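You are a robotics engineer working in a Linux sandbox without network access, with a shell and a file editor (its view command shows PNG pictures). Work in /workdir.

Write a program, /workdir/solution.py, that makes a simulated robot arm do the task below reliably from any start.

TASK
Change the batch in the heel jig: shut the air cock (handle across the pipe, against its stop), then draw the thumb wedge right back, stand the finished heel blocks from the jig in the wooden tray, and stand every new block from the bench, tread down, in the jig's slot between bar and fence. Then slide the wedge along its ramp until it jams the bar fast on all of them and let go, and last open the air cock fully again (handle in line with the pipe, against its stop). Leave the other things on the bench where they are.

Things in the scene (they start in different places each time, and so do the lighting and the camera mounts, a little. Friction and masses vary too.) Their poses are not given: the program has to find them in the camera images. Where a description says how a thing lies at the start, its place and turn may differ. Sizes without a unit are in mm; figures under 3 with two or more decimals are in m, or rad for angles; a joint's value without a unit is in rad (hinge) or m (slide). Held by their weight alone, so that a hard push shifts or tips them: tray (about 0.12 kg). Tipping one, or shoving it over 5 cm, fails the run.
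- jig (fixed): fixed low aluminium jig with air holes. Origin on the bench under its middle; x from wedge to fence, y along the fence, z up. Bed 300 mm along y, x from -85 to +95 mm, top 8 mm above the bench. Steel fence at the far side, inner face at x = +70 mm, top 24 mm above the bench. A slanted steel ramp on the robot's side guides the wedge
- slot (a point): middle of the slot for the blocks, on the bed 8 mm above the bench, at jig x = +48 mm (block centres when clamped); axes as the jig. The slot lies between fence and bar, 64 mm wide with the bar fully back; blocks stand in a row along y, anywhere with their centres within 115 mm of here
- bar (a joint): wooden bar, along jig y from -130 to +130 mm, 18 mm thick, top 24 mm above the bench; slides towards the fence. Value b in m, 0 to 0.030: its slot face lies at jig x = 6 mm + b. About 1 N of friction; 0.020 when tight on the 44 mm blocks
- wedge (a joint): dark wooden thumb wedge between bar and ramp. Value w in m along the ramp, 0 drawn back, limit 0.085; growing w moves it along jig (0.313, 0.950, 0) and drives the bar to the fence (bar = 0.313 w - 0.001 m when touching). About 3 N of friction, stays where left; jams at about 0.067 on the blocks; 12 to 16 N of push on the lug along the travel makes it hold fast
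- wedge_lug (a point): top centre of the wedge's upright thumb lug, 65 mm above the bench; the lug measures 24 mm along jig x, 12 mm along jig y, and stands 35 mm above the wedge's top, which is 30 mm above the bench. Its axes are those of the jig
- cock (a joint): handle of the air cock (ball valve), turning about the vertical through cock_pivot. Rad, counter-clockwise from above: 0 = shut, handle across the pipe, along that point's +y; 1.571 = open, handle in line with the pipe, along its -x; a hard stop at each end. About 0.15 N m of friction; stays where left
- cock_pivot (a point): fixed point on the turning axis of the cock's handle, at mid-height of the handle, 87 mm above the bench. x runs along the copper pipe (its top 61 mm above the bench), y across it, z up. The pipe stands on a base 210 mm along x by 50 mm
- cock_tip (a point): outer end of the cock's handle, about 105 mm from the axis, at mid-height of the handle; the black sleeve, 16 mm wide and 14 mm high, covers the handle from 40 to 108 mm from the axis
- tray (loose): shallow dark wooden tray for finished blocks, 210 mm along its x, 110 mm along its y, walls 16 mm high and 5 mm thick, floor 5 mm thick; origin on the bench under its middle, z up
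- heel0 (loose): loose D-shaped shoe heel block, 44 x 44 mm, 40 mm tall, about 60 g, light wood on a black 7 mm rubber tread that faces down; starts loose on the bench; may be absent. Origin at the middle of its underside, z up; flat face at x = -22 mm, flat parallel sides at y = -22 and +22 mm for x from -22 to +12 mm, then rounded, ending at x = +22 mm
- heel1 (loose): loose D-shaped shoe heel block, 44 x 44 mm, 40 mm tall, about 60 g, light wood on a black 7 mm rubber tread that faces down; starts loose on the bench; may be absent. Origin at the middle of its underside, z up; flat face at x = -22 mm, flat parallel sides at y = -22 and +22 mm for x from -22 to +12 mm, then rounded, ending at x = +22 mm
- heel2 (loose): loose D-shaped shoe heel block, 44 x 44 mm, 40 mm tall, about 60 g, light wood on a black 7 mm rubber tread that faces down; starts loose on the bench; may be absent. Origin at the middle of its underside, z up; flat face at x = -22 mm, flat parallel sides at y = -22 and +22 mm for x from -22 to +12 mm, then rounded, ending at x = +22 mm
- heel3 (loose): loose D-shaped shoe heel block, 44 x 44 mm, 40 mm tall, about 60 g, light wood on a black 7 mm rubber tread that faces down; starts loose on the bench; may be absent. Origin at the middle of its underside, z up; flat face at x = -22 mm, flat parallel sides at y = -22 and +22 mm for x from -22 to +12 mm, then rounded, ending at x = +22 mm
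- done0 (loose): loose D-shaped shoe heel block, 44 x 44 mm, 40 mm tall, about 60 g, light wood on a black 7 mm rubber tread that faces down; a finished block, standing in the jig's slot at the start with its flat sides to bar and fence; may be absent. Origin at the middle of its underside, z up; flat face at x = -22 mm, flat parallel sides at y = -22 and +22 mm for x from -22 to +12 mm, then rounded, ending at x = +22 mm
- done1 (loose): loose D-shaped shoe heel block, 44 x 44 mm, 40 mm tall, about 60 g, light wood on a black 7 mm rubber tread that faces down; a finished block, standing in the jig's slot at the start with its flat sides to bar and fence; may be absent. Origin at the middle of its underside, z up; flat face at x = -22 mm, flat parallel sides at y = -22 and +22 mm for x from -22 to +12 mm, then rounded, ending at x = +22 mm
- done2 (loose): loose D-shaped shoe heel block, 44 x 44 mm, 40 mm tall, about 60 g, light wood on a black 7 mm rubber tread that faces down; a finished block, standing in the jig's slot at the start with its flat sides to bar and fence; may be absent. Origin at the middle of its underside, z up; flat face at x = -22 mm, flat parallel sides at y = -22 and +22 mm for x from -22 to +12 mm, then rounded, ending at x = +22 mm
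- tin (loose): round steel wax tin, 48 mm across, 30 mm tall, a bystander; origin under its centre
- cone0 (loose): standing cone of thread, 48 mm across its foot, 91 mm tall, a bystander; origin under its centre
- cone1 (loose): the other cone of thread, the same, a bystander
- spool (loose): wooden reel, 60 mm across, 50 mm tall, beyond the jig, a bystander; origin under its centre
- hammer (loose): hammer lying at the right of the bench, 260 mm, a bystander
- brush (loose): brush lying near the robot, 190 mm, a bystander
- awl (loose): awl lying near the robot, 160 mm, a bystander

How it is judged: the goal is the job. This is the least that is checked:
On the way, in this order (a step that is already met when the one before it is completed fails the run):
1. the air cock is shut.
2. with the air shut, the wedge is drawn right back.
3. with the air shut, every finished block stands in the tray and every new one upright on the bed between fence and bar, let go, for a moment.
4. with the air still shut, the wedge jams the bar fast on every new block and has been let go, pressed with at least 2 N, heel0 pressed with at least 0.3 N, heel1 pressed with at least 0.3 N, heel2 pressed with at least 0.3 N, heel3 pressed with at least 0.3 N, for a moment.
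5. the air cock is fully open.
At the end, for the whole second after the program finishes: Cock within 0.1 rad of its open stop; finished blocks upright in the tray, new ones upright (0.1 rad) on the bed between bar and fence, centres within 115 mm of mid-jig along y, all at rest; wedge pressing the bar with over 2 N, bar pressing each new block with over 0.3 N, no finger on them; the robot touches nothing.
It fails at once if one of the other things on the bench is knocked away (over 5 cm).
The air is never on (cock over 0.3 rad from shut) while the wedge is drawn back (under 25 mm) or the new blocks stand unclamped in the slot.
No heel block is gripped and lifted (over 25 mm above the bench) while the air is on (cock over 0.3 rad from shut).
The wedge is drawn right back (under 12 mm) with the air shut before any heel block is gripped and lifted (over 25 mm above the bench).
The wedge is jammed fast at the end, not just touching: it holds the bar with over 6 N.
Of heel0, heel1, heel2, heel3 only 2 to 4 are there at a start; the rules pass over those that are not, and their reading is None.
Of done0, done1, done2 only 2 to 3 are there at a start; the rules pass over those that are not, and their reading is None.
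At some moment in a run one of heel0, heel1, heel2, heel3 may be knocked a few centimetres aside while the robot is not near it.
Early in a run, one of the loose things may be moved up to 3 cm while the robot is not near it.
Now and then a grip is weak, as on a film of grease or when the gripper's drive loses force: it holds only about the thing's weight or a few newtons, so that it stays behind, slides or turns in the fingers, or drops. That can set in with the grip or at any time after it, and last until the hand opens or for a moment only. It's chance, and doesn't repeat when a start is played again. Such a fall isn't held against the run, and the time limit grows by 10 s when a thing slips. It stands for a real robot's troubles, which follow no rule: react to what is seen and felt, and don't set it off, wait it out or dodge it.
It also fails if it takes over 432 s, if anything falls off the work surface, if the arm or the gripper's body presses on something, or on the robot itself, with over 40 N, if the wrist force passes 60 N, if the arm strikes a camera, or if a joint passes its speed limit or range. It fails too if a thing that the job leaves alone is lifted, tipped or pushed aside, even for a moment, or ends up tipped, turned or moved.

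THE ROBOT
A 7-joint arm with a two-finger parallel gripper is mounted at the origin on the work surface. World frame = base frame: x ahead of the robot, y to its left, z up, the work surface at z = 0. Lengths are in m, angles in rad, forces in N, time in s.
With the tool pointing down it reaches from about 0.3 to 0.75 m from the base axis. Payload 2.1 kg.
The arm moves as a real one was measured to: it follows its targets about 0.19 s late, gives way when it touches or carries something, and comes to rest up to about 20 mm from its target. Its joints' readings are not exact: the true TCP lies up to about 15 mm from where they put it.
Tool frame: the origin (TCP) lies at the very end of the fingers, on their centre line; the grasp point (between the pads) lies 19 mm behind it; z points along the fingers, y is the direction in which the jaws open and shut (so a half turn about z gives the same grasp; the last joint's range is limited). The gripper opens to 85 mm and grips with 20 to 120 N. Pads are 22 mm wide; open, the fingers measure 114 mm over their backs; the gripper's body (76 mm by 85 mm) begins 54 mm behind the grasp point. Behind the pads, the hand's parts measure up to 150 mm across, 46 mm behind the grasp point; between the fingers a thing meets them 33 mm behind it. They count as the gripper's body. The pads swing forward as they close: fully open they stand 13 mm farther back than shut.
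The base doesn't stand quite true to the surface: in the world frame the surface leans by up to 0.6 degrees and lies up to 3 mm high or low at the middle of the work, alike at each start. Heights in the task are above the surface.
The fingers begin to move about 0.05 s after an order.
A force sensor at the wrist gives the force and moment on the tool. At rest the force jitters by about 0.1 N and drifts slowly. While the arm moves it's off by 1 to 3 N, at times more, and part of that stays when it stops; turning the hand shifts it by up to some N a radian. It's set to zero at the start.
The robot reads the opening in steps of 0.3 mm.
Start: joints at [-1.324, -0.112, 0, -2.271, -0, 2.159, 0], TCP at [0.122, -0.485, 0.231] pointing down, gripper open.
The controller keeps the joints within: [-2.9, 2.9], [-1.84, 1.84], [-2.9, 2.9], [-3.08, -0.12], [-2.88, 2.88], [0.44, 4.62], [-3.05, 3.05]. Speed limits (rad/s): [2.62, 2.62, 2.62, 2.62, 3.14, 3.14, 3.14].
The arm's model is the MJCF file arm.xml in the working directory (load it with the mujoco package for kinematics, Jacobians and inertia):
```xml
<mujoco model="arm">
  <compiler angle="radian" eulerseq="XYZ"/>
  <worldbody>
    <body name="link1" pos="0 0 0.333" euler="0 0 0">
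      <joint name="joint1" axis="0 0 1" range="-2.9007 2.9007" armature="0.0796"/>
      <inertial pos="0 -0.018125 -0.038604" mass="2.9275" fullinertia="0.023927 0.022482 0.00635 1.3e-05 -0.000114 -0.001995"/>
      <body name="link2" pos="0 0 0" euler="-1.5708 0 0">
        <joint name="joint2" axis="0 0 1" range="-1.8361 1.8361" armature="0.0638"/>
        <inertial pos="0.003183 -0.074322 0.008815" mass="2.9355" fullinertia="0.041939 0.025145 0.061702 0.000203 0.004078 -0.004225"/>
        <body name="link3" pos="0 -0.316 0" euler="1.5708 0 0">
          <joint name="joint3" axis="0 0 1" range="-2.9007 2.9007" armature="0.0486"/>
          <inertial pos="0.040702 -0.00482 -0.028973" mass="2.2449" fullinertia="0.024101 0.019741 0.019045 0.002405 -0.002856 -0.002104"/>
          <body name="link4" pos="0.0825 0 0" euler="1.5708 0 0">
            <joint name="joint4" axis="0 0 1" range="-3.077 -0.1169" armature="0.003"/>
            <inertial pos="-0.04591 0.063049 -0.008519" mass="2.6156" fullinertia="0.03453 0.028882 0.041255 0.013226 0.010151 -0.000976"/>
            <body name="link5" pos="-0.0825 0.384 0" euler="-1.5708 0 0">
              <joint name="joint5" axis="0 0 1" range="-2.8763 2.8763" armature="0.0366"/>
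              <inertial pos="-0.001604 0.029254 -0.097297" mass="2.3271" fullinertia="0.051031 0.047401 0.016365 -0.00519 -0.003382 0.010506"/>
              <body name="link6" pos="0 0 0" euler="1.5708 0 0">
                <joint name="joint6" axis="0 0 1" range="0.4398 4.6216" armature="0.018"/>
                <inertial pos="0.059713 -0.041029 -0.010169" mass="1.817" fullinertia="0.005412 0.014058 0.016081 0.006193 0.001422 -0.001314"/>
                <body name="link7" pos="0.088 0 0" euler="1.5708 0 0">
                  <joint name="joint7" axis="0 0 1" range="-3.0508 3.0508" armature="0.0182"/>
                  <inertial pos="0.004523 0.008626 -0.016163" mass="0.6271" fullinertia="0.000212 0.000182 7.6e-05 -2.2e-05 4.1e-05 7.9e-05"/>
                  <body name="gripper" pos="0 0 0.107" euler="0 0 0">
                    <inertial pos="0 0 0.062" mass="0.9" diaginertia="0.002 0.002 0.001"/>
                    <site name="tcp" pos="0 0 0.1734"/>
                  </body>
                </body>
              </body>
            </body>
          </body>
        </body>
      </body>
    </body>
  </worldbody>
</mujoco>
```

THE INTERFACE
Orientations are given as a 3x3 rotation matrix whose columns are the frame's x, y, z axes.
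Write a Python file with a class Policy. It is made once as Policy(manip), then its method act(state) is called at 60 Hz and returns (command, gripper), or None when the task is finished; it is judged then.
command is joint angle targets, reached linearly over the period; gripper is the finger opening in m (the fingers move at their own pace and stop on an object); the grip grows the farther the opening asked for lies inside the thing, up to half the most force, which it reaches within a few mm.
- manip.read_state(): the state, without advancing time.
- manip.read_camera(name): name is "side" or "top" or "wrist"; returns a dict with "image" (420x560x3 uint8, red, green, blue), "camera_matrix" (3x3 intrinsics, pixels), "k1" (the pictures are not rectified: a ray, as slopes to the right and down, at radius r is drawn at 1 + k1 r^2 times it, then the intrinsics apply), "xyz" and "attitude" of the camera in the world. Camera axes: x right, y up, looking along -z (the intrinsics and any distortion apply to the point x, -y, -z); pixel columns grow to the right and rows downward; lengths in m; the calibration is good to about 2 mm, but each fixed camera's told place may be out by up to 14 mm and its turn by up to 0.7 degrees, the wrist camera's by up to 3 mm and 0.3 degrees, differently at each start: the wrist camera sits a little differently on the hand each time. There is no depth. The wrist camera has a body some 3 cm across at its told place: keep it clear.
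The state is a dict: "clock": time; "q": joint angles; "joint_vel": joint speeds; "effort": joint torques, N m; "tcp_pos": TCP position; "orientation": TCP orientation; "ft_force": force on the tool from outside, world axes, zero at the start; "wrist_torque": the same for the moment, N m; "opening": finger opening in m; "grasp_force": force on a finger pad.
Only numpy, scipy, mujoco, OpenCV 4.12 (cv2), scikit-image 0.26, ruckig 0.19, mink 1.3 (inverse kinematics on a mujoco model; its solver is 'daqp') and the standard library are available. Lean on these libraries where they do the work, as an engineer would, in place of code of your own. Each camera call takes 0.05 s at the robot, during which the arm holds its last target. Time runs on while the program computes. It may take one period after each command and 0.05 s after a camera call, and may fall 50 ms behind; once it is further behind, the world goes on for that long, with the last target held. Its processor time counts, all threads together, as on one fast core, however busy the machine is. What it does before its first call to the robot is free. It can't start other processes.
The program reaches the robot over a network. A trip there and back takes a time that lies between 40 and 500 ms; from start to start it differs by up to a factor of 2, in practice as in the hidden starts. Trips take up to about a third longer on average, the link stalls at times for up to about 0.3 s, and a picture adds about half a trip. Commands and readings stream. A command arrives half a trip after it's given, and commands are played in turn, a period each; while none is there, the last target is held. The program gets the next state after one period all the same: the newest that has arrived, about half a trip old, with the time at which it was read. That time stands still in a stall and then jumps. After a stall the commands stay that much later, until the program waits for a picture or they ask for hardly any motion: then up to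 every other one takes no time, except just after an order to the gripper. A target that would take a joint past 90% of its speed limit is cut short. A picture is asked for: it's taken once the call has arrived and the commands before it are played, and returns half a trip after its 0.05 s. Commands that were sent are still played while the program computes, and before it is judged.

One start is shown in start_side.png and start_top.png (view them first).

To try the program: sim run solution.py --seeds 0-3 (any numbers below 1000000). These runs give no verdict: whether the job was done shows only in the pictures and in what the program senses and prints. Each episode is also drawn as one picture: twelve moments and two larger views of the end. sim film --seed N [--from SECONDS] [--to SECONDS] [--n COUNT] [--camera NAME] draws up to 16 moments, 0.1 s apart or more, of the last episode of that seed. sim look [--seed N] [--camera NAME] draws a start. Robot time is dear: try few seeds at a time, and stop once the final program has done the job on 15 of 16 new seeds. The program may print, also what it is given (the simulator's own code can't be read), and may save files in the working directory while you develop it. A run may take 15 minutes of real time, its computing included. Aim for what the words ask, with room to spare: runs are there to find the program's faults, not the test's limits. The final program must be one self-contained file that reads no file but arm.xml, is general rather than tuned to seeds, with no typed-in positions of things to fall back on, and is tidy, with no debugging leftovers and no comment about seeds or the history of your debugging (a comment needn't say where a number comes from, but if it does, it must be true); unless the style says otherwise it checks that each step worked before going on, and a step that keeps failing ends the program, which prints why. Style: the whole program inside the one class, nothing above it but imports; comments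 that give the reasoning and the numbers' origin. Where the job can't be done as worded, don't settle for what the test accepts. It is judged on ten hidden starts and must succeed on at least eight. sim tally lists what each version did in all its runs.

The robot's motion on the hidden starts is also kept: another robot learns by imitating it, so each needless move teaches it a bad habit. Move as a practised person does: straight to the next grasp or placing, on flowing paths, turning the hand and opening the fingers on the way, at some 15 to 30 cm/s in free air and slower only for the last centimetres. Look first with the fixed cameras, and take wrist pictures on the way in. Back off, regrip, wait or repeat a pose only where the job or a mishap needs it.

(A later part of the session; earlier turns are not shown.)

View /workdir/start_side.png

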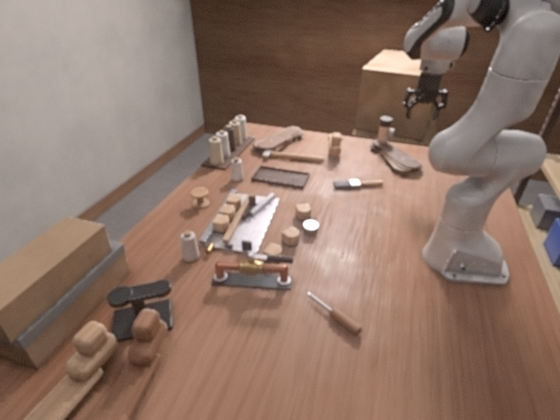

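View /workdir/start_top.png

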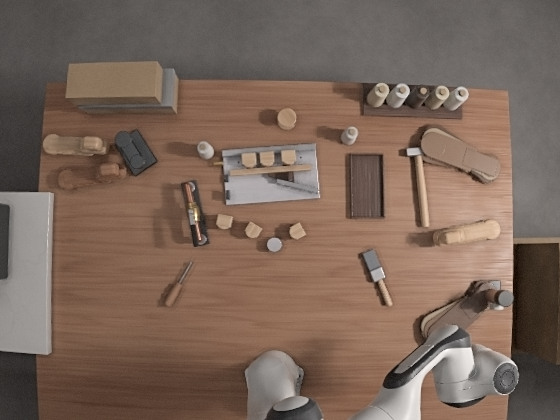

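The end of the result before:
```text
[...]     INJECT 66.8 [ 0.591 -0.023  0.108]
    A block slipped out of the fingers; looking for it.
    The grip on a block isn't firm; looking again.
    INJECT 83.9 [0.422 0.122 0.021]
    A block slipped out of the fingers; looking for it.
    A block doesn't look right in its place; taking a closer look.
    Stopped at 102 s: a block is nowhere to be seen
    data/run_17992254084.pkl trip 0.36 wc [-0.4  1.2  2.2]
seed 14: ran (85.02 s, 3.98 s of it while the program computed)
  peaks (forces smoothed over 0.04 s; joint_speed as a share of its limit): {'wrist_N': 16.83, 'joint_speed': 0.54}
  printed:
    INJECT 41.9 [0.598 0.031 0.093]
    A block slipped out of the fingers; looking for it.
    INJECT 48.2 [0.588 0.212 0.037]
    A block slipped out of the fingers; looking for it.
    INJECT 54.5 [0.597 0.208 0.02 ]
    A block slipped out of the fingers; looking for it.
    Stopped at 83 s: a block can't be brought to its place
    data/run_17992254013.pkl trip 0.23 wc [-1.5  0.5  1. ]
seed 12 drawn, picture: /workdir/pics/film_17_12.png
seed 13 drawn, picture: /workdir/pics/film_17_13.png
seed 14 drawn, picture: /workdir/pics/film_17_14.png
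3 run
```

```bash
cd /workdir && python dev/show.py 254013 e | cut -c1-170 | sed -n '18,80p'; python dev/show.py 254013 p 8 9 10 11 12 13 14 15 16 17 18 19 20 21 22 23
```

View /workdir/m0.png

```text
32.6 8 plan 0.11 12.8 [0.381, 0.302, 0.024, -1.272, -0.0, 0.0] 0.064 True [0.611, 0.033, 0.03, -1.44, 0.0, 0.0]
34.19 8 GRIP 0.044 True 0.0428 63.0 ([-0.1, -0.4, 2.1], [-0.002, 0.001, 0.001]) [-0.3, 0.0, -0.2]
37.23 8 PRESS 2.5 5.4 ([0.0, 0.9, 4.4], [0.001, 0.001, -0.001]) [2.0, -0.4, -5.4]
37.65 8 plan 1.43 12.9 [0.539, 0.172, 0.023, -0.005, 0.0, 0.0] 0.064 True [0.618, -0.023, 0.03, -1.44, -0.0, 0.0]
37.65 8 transfer 4 False
39.42 9 plan 0.72 12.9 [0.543, 0.18, 0.023, -0.065, 0.0, 0.0] 0.064 True [0.618, -0.023, 0.03, -1.44, 0.0, 0.0]
41.02 9 GRIP 0.044 True 0.0428 62.8 ([1.0, -0.6, 1.8], [-0.0, -0.003, 0.001]) [0.0, -0.2, -1.4]
41.85 9 INJECT
42.21 9 transfer 4 True
44.94 11 plan 16.64 14.3 [0.588, 0.142, 0.02, 0.548, 0.0, 0.0] 0.064 False [0.588, 0.212, 0.02, 0.548, 0.0, 0.0]
47.41 11 GRIP 0.044 True 0.0428 62.9 ([0.7, -0.0, 1.8], [0.002, -0.003, 0.001]) [-0.2, 0.9, -0.9]
48.25 11 INJECT
48.82 11 transfer 4 True
51.38 13 plan 16.33 41.4 [0.597, 0.208, 0.022, 0.498, 0.0, 0.0] 0.064 False [0.597, 0.208, 0.02, 0.498, 0.0, 0.0]
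53.48 13 GRIP 0.044 True 0.0425 63.1 ([0.9, 0.1, 1.7], [0.002, -0.003, 0.001]) [-0.1, -0.1, -1.4]
54.49 13 INJECT
54.98 13 transfer 4 True
56.29 14 plan 16.01 36.1 [0.621, 0.198, 0.021, 0.468, 0.0, 0.0] 0.064 False [0.586, 0.198, 0.02, 0.468, 0.0, 0.0]
58.23 14 GRIP 0.044 True 0.0428 63.0 ([1.3, -0.0, 1.7], [-0.0, -0.003, -0.001]) [-1.2, -0.3, -0.2]
60.05 14 PRESS 2.5 3.2 ([-0.2, -0.8, 0.9], [-0.0, 0.0, -0.001]) [0.9, 0.8, -3.2]
60.49 14 transfer 4 True
61.88 15 plan 16.01 48.7 [0.585, 0.196, 0.022, 0.458, 0.0, 0.0] 0.064 False [0.585, 0.196, 0.02, 0.458, 0.0, 0.0]
63.98 15 GRIP 0.044 True 0.0425 63.2 ([1.4, -0.1, 2.1], [0.0, -0.004, -0.001]) [-0.4, -0.5, 0.4]
65.7 15 PRESS 2.5 4.1 ([0.3, -0.5, 2.4], [-0.0, -0.001, -0.001]) [1.6, 0.3, -4.1]
66.16 15 transfer 4 True
67.54 16 plan 16.0 47.1 [0.586, 0.194, 0.021, 0.45, 0.0, 0.0] 0.064 False [0.586, 0.194, 0.02, 0.45, 0.0, 0.0]
69.63 16 GRIP 0.044 True 0.0425 63.2 ([0.9, -0.1, 1.7], [0.0, -0.003, -0.001]) [-0.3, 0.1, -1.1]
71.51 16 PRESS 2.5 4.2 ([-0.1, -0.5, 1.9], [-0.0, -0.0, -0.001]) [1.1, 0.2, -4.2]
71.95 16 transfer 4 True
73.31 17 plan 16.0 45.7 [0.587, 0.192, 0.021, 0.443, 0.0, 0.0] 0.064 False [0.587, 0.192, 0.02, 0.443, 0.0, 0.0]
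75.4 17 GRIP 0.044 True 0.0425 63.1 ([0.6, -0.1, 1.7], [0.0, -0.002, -0.001]) [0.1, 0.3, -0.9]
77.11 17 PRESS 2.5 4.1 ([0.2, -0.4, 2.1], [-0.0, -0.001, -0.001]) [1.1, 0.2, -4.1]
77.54 17 transfer 4 True
78.81 18 plan 16.0 44.3 [0.588, 0.19, 0.021, 0.434, 0.0, 0.0] 0.064 False [0.588, 0.19, 0.02, 0.434, 0.0, 0.0]
81.21 18 GRIP 0.044 True 0.0428 63.2 ([1.3, 0.0, 1.5], [-0.0, -0.004, -0.001]) [0.2, 0.2, -0.5]
82.99 18 PRESS 2.5 4.6 ([0.0, -0.4, 1.5], [-0.0, -0.0, -0.001]) [1.5, -0.1, -4.6]
83.42 18 transfer 4 True
Traceback (most recent call last):
  File "/workdir/dev/show.py", line 28, in <module>
    p=pics[i]; v=setup(P,p,'after',by); v2=overlay(P,v,p['shot']['image'],P.things(),2); v2=cv2.resize(v2,None,fx=sc/2*.85,fy=sc/2*.85,interpolation=cv2.INTER_AREA)
      ~~~~^^^
IndexError: list index out of range
```

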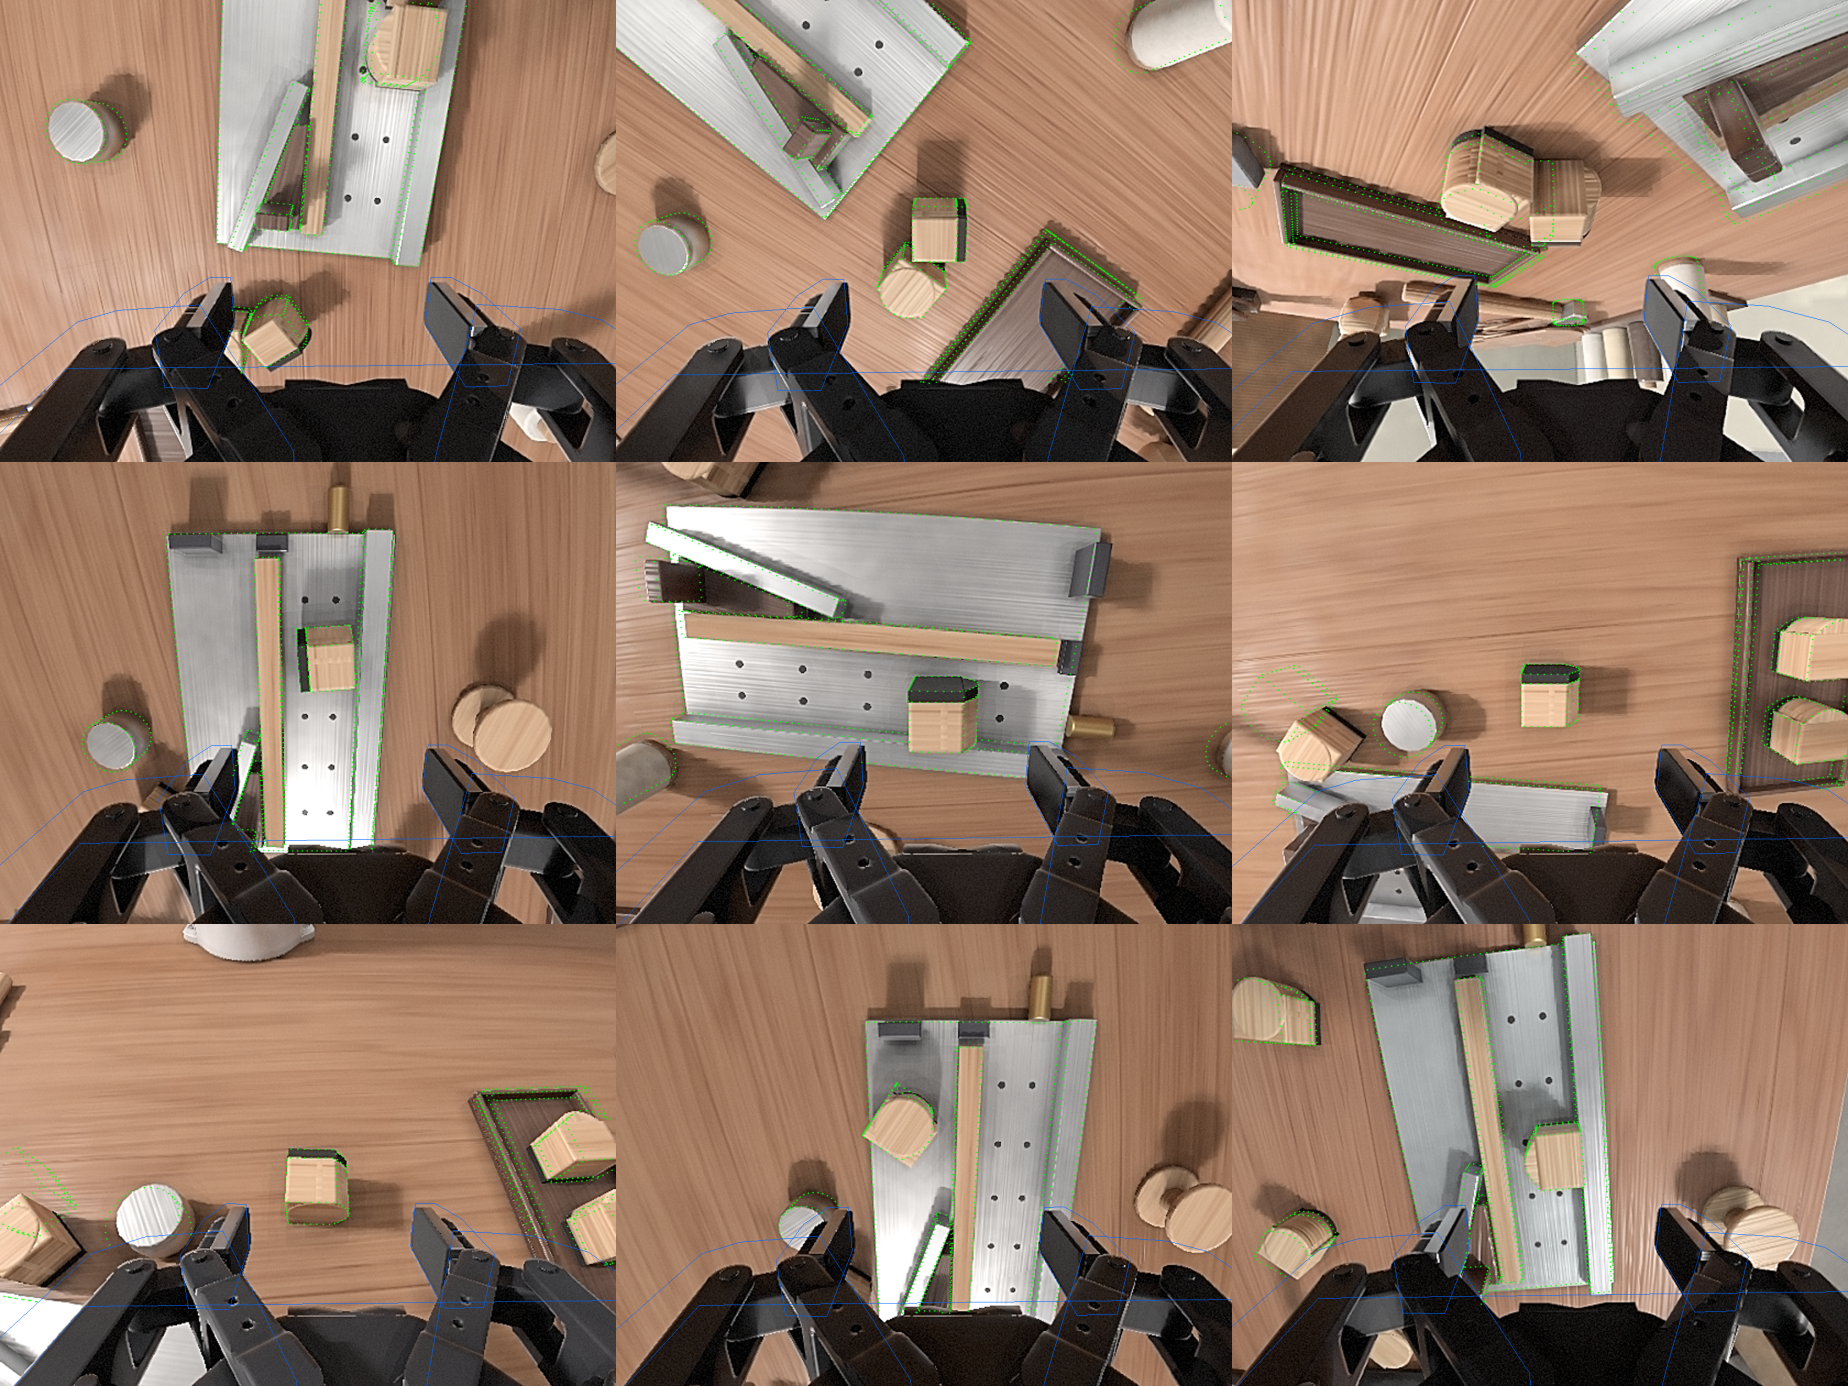

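```bash
cd /workdir && python dev/show.py 254084 e | cut -c1-170 | sed -n '6,90p'; python dev/show.py 254084 p; cp m0.png m2.png;  python dev/show.py 254081 e | cut -c1-170 | sed -n '6,90p'; python dev/show.py 254081 p
```

View /workdir/m2.png

View /workdir/m0.png

```text
14.72 3 plan 0.04 6.2 [0.634, -0.049, 0.032, -1.644, 0.0, 0.0] 0.064 True [0.453, 0.375, 0.029, -1.564, 0.0, 0.0]
14.72 3 transfer 1 False
16.34 4 plan 0.04 7.5 [0.634, -0.049, 0.031, -1.635, 0.0, 0.0] 0.064 True [0.453, 0.375, 0.029, -1.564, -0.0, 0.0]
18.04 4 GRIP 0.044 True 0.0425 62.3 ([-0.8, 0.1, 0.8], [-0.003, 0.003, -0.002]) [3.8, -0.1, -2.0]
23.27 5 PRESS 2.5 2.6 ([-1.8, -1.8, -2.5], [-0.003, -0.003, -0.007]) [0.8, 0.6, -2.6]
23.67 5 plan 0.02 6.6 [0.643, 0.097, 0.03, -1.64, 0.0, 0.0] 0.064 True [0.523, 0.379, 0.028, -1.619, 0.0, 0.0]
23.67 5 transfer 0 False
26.23 6 plan 0.01 8.4 [0.646, 0.097, 0.032, -1.63, 0.0, 0.0] 0.064 True [0.523, 0.379, 0.028, -1.619, -0.0, 0.0]
28.03 6 GRIP 0.044 True 0.0425 61.9 ([-0.8, 0.8, 0.7], [-0.002, 0.003, -0.003]) [3.2, -0.5, -1.0]
28.93 6 transfer 0 True
30.66 7 plan 0.0 8.5 [0.646, 0.097, 0.032, -1.625, 0.0, 0.0] 0.064 True [0.523, 0.379, 0.028, -1.619, 0.0, 0.0]
32.87 7 GRIP 0.044 True 0.0425 61.6 ([-1.2, 0.4, 0.4], [-0.002, 0.001, -0.004]) [1.0, 0.5, -0.3]
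35.86 7 PRESS 2.5 4.0 ([-0.9, -0.3, 1.7], [-0.003, 0.001, -0.006]) [1.1, 1.3, -4.0]
37.77 8 plan 1.63 12.9 [0.376, 0.254, 0.024, 0.003, 0.0, 0.0] 0.064 True [0.635, 0.074, 0.03, -1.641, -0.0, 0.0]
37.77 8 transfer 4 False
40.07 9 plan 0.82 12.9 [0.378, 0.265, 0.023, -0.046, 0.0, 0.0] 0.064 True [0.635, 0.074, 0.03, -1.641, 0.0, 0.0]
41.81 9 GRIP 0.044 True 0.0428 62.5 ([0.8, -0.6, 2.2], [-0.002, -0.003, 0.003]) [0.0, 0.1, -1.3]
44.74 9 PRESS 2.5 5.7 ([0.0, -0.0, 4.9], [-0.004, 0.001, -0.002]) [2.2, 0.5, -5.7]
45.15 9 plan 1.24 12.9 [0.452, -0.204, 0.024, -2.879, 0.0, 0.0] 0.064 True [0.631, 0.017, 0.03, -1.641, 0.0, 0.0]
45.15 9 transfer 2 False
47.65 10 plan 0.62 12.9 [0.449, -0.203, 0.021, -2.865, 0.0, 0.0] 0.064 True [0.631, 0.017, 0.03, -1.641, 0.0, 0.0]
49.52 10 GRIP 0.044 True 0.0428 63.0 ([-0.0, 0.8, 1.8], [-0.001, 0.001, -0.001]) [-0.1, 0.3, 0.4]
50.25 10 INJECT
50.87 10 transfer 2 True
60.76 14 plan 0.51 12.9 [0.367, -0.252, 0.02, -1.244, 0.0, 0.0] 0.064 True [0.631, 0.017, 0.03, -1.641, 0.0, 0.0]
60.76 14 transfer 3 False
63.53 15 plan 0.2 12.9 [0.368, -0.251, 0.021, -1.26, 0.0, 0.0] 0.064 True [0.631, 0.017, 0.03, -1.641, 0.0, 0.0]
65.44 15 GRIP 0.044 True 0.0428 62.4 ([0.2, 0.1, 2.8], [-0.001, -0.003, 0.004]) [0.3, 0.4, -1.4]
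66.85 15 INJECT
67.42 15 transfer 3 True
72.16 18 plan 4.47 3.8 [0.564, 0.046, 0.03, -1.237, 0.3, 0.0] 0.064 True [0.631, 0.019, 0.033, -1.641, 0.3, 0.0]
75.22 18 GRIP 0.044 False 0.0498 61.2 ([0.6, -2.2, 1.0], [0.001, -0.005, 0.001]) [-0.0, 1.2, -2.2]
75.37 18 transfer 3 True
79.95 21 plan 17.95 6.7 [0.563, 0.051, 0.028, -1.245, 0.0, 0.142] 0.064 False [0.422, 0.122, 0.02, -1.245, 0.075, 0.0]
82.43 21 GRIP 0.044 True 0.0465 58.2 ([0.3, -0.8, 1.6], [0.001, -0.002, 0.001]) [1.1, 0.9, -0.7]
83.92 21 INJECT
84.65 21 transfer 3 True
87.44 23 plan 0.55 12.9 [0.417, 0.171, 0.022, -1.281, 0.0, 0.0] 0.064 True [0.631, 0.017, 0.03, -1.641, -0.0, 0.0]
89.59 23 GRIP 0.044 True 0.0428 63.2 ([-0.2, -0.5, 2.2], [-0.006, 0.002, 0.002]) [-0.2, -0.1, -0.8]
93.57 24 PRESS 2.5 3.9 ([-0.9, 0.8, 1.1], [-0.002, 0.003, -0.003]) [0.7, 0.1, -3.9]
95.89 25 transfer 4 True
16.98 3 plan 0.07 6.7 [0.599, -0.065, 0.03, -1.691, 0.0, 0.0] 0.064 True [0.387, -0.345, 0.027, -1.558, -0.0, 0.0]
16.98 3 transfer 2 False
18.56 4 plan 0.07 7.5 [0.6, -0.066, 0.031, -1.696, 0.0, 0.0] 0.064 True [0.387, -0.345, 0.027, -1.558, -0.0, 0.0]
20.29 4 GRIP 0.044 True 0.0425 61.1 ([0.1, 1.2, 1.5], [-0.0, 0.003, 0.001]) [4.2, -0.8, 0.2]
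22.22 4 INJECT
22.64 4 transfer 2 True
24.0 5 plan 0.17 10.1 [0.437, -0.262, 0.023, -1.731, 0.0, 0.0] 0.064 True [0.387, -0.345, 0.027, -1.558, -0.0, 0.0]
25.93 5 GRIP 0.044 True 0.0425 60.8 ([-0.1, -0.5, 2.0], [-0.002, -0.002, 0.003]) [-0.1, -0.8, -1.2]
29.38 6 PRESS 2.5 3.1 ([-1.2, 0.6, 0.0], [0.002, -0.001, -0.002]) [0.1, 0.5, -3.1]
29.77 6 plan 0.1 6.4 [0.609, 0.023, 0.03, -1.688, 0.0, 0.0] 0.064 True [0.451, -0.347, 0.026, -1.584, 0.0, 0.0]
29.77 6 transfer 1 False
32.56 7 plan 0.05 7.2 [0.611, 0.021, 0.031, -1.674, 0.0, 0.0] 0.064 True [0.451, -0.347, 0.026, -1.584, -0.0, 0.0]
34.24 7 GRIP 0.044 True 0.0425 61.3 ([-0.7, 0.4, 1.1], [-0.003, 0.003, -0.002]) [5.0, 0.1, -1.3]
37.58 7 PRESS 2.5 3.9 ([0.8, -0.3, 0.6], [-0.002, 0.004, 0.001]) [1.3, -0.3, -3.9]
38.02 7 plan 0.1 6.3 [0.615, 0.073, 0.03, -1.684, 0.0, 0.0] 0.064 True [0.519, -0.348, 0.027, -1.584, 0.0, 0.0]
38.02 7 transfer 0 False
40.82 8 plan 0.05 6.4 [0.618, 0.078, 0.03, -1.677, -0.0, 0.0] 0.064 True [0.519, -0.348, 0.027, -1.584, -0.0, 0.0]
42.56 8 GRIP 0.044 True 0.0425 61.7 ([-1.2, 0.0, 0.9], [-0.003, 0.002, -0.004]) [5.2, 1.3, -2.0]
44.32 8 INJECT
44.87 8 transfer 0 True
47.92 10 plan 16.42 9.6 [0.531, -0.262, 0.02, -1.718, 0.0, -0.0] 0.064 False [0.356, -0.157, 0.019, -1.718, 0.0, 0.0]
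50.63 10 GRIP 0.044 True 0.0422 62.3 ([1.6, 0.9, 1.8], [-0.014, 0.002, 0.004]) [-0.6, -0.2, 0.0]
51.83 10 INJECT
52.52 10 transfer 0 True
55.38 12 plan 13.89 19.8 [0.288, -0.137, 0.015, -1.755, -0.8, 0.0] 0.064 False [0.322, -0.139, 0.03, -1.755, 0.771, 0.0]
59.36 13 GRIP 0.044 True 0.0428 60.5 ([-1.2, 1.6, 1.7], [-0.007, 0.006, 0.004]) [0.4, -0.0, -4.1]
66.18 13 PRESS 2.5 6.9 ([-3.0, -2.0, -2.9], [0.004, -0.015, -0.001]) [3.3, 0.0, -6.9]
66.57 13 transfer 0 True
68.78 14 plan 0.09 8.9 [0.322, -0.148, 0.021, -1.758, 0.0, -0.0] 0.064 True [0.519, -0.348, 0.027, -1.584, 0.0, 0.0]
71.03 14 GRIP 0.044 True 0.0425 60.7 ([-0.5, 0.6, 2.3], [-0.003, 0.001, 0.004]) [0.1, -0.2, -1.0]
73.79 14 PRESS 2.5 4.4 ([0.5, 0.3, 3.4], [-0.001, 0.002, 0.001]) [1.1, -1.3, -4.4]
75.58 15 plan 1.57 12.8 [0.458, -0.214, 0.022, -0.068, 0.0, 0.0] 0.064 True [0.607, 0.069, 0.03, -1.684, 0.0, 0.0]
75.58 15 transfer 3 False
77.77 16 plan 0.81 12.8 [0.459, -0.212, 0.023, -0.066, -0.0, -0.0] 0.064 True [0.607, 0.069, 0.03, -1.684, 0.0, 0.0]
79.47 16 GRIP 0.044 True 0.0428 63.1 ([-0.1, -0.7, 2.3], [0.0, -0.003, -0.001]) [0.3, 0.1, -0.5]
82.58 16 PRESS 2.5 5.5 ([-0.5, 0.2, 4.8], [-0.003, 0.001, -0.002]) [2.3, 1.1, -5.5]
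83.01 16 plan 0.28 12.8 [0.433, 0.189, 0.022, -1.967, 0.0, 0.0] 0.064 True [0.601, 0.013, 0.03, -1.684, 0.0, 0.0]
83.01 16 transfer 4 False
85.03 17 plan 0.24 12.8 [0.49, 0.207, 0.021, -2.07, 0.0, -0.0] 0.064 True [0.601, 0.013, 0.03, -1.684, -0.0, 0.0]
86.88 17 GRIP 0.044 True 0.0444 58.3 ([-1.5, 0.5, 0.9], [-0.003, -0.002, -0.002]) [1.3, -2.5, 0.8]
90.56 18 PRESS 2.5 3.4 ([-1.8, 0.1, -1.0], [-0.001, -0.0, -0.004]) [0.7, -0.6, -3.4]
90.97 18 plan 1.17 12.9 [0.443, 0.282, 0.021, -0.516, 0.0, -0.0] 0.064 True [0.594, -0.046, 0.03, -1.684, 0.0, 0.0]
90.97 18 transfer 5 False
93.19 19 plan 0.58 12.9 [0.446, 0.282, 0.02, -0.518, 0.0, -0.0] 0.064 True [0.594, -0.046, 0.03, -1.684, -0.0, 0.0]
94.94 19 GRIP 0.044 True 0.0428 62.6 ([0.8, 0.1, 2.2], [0.002, -0.002, 0.003]) [-1.1, -0.6, -0.9]
100.08 20 PRESS 2.5 3.4 ([-2.1, 0.5, 1.1], [-0.004, 0.001, -0.005]) [1.2, 0.6, -3.4]
104.11 21 GRIP 0.024 True 0.0223 58.8 ([-3.0, 1.2, 0.5], [-0.001, 0.001, -0.005]) [2.4, 0.6, 1.6]
107.38 21 PRESS 15 15.0 ([-2.6, 2.4, 1.2], [-0.002, 0.003, -0.002]) [7.6, 13.0, -1.0]
107.87 21 WEDGE [15.0465, 0.077]
112.39 23 GRIP 0.024 True 0.0226 59.0 ([-0.5, 0.0, 0.7], [-0.0, 0.001, -0.0]) [2.5, 0.7, -3.5]
114.31 23 PRESS 8 6.8 ([-1.1, -1.2, 0.0], [-0.0, 0.001, 0.0]) [-2.9, -6.1, 0.1]
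114.74 23 WEDGE [6.8059, -0.0015]
114.74 23 plan 4.88 2.8 [0.608, 0.011, 0.032, -1.82, 0.0, 0.0] 0.064 True [0.61, 0.011, 0.032, -1.687, -0.0, 0.0]
114.74 23 transfer 4 False
120.18 25 GRIP 0.024 True 0.0223 58.9 ([-0.7, -0.7, 0.8], [-0.001, -0.001, 0.0]) [3.3, 0.3, -4.1]
122.06 25 PRESS 15 14.6 ([0.1, 1.1, 1.8], [0.0, 0.001, 0.003]) [6.5, 13.1, -0.6]
122.48 25 WEDGE [14.581, 0.068]
128.63 27 GRIP 0.016 True 0.0151 59.5 ([-1.6, -1.4, -0.9], [0.001, -0.005, -0.003]) [1.1, 0.4, -2.6]
130.93 27 PRESS 6 9.6 ([3.1, 4.1, -2.1], [0.001, -0.008, 0.007]) [-0.8, -9.6, 2.2]
```

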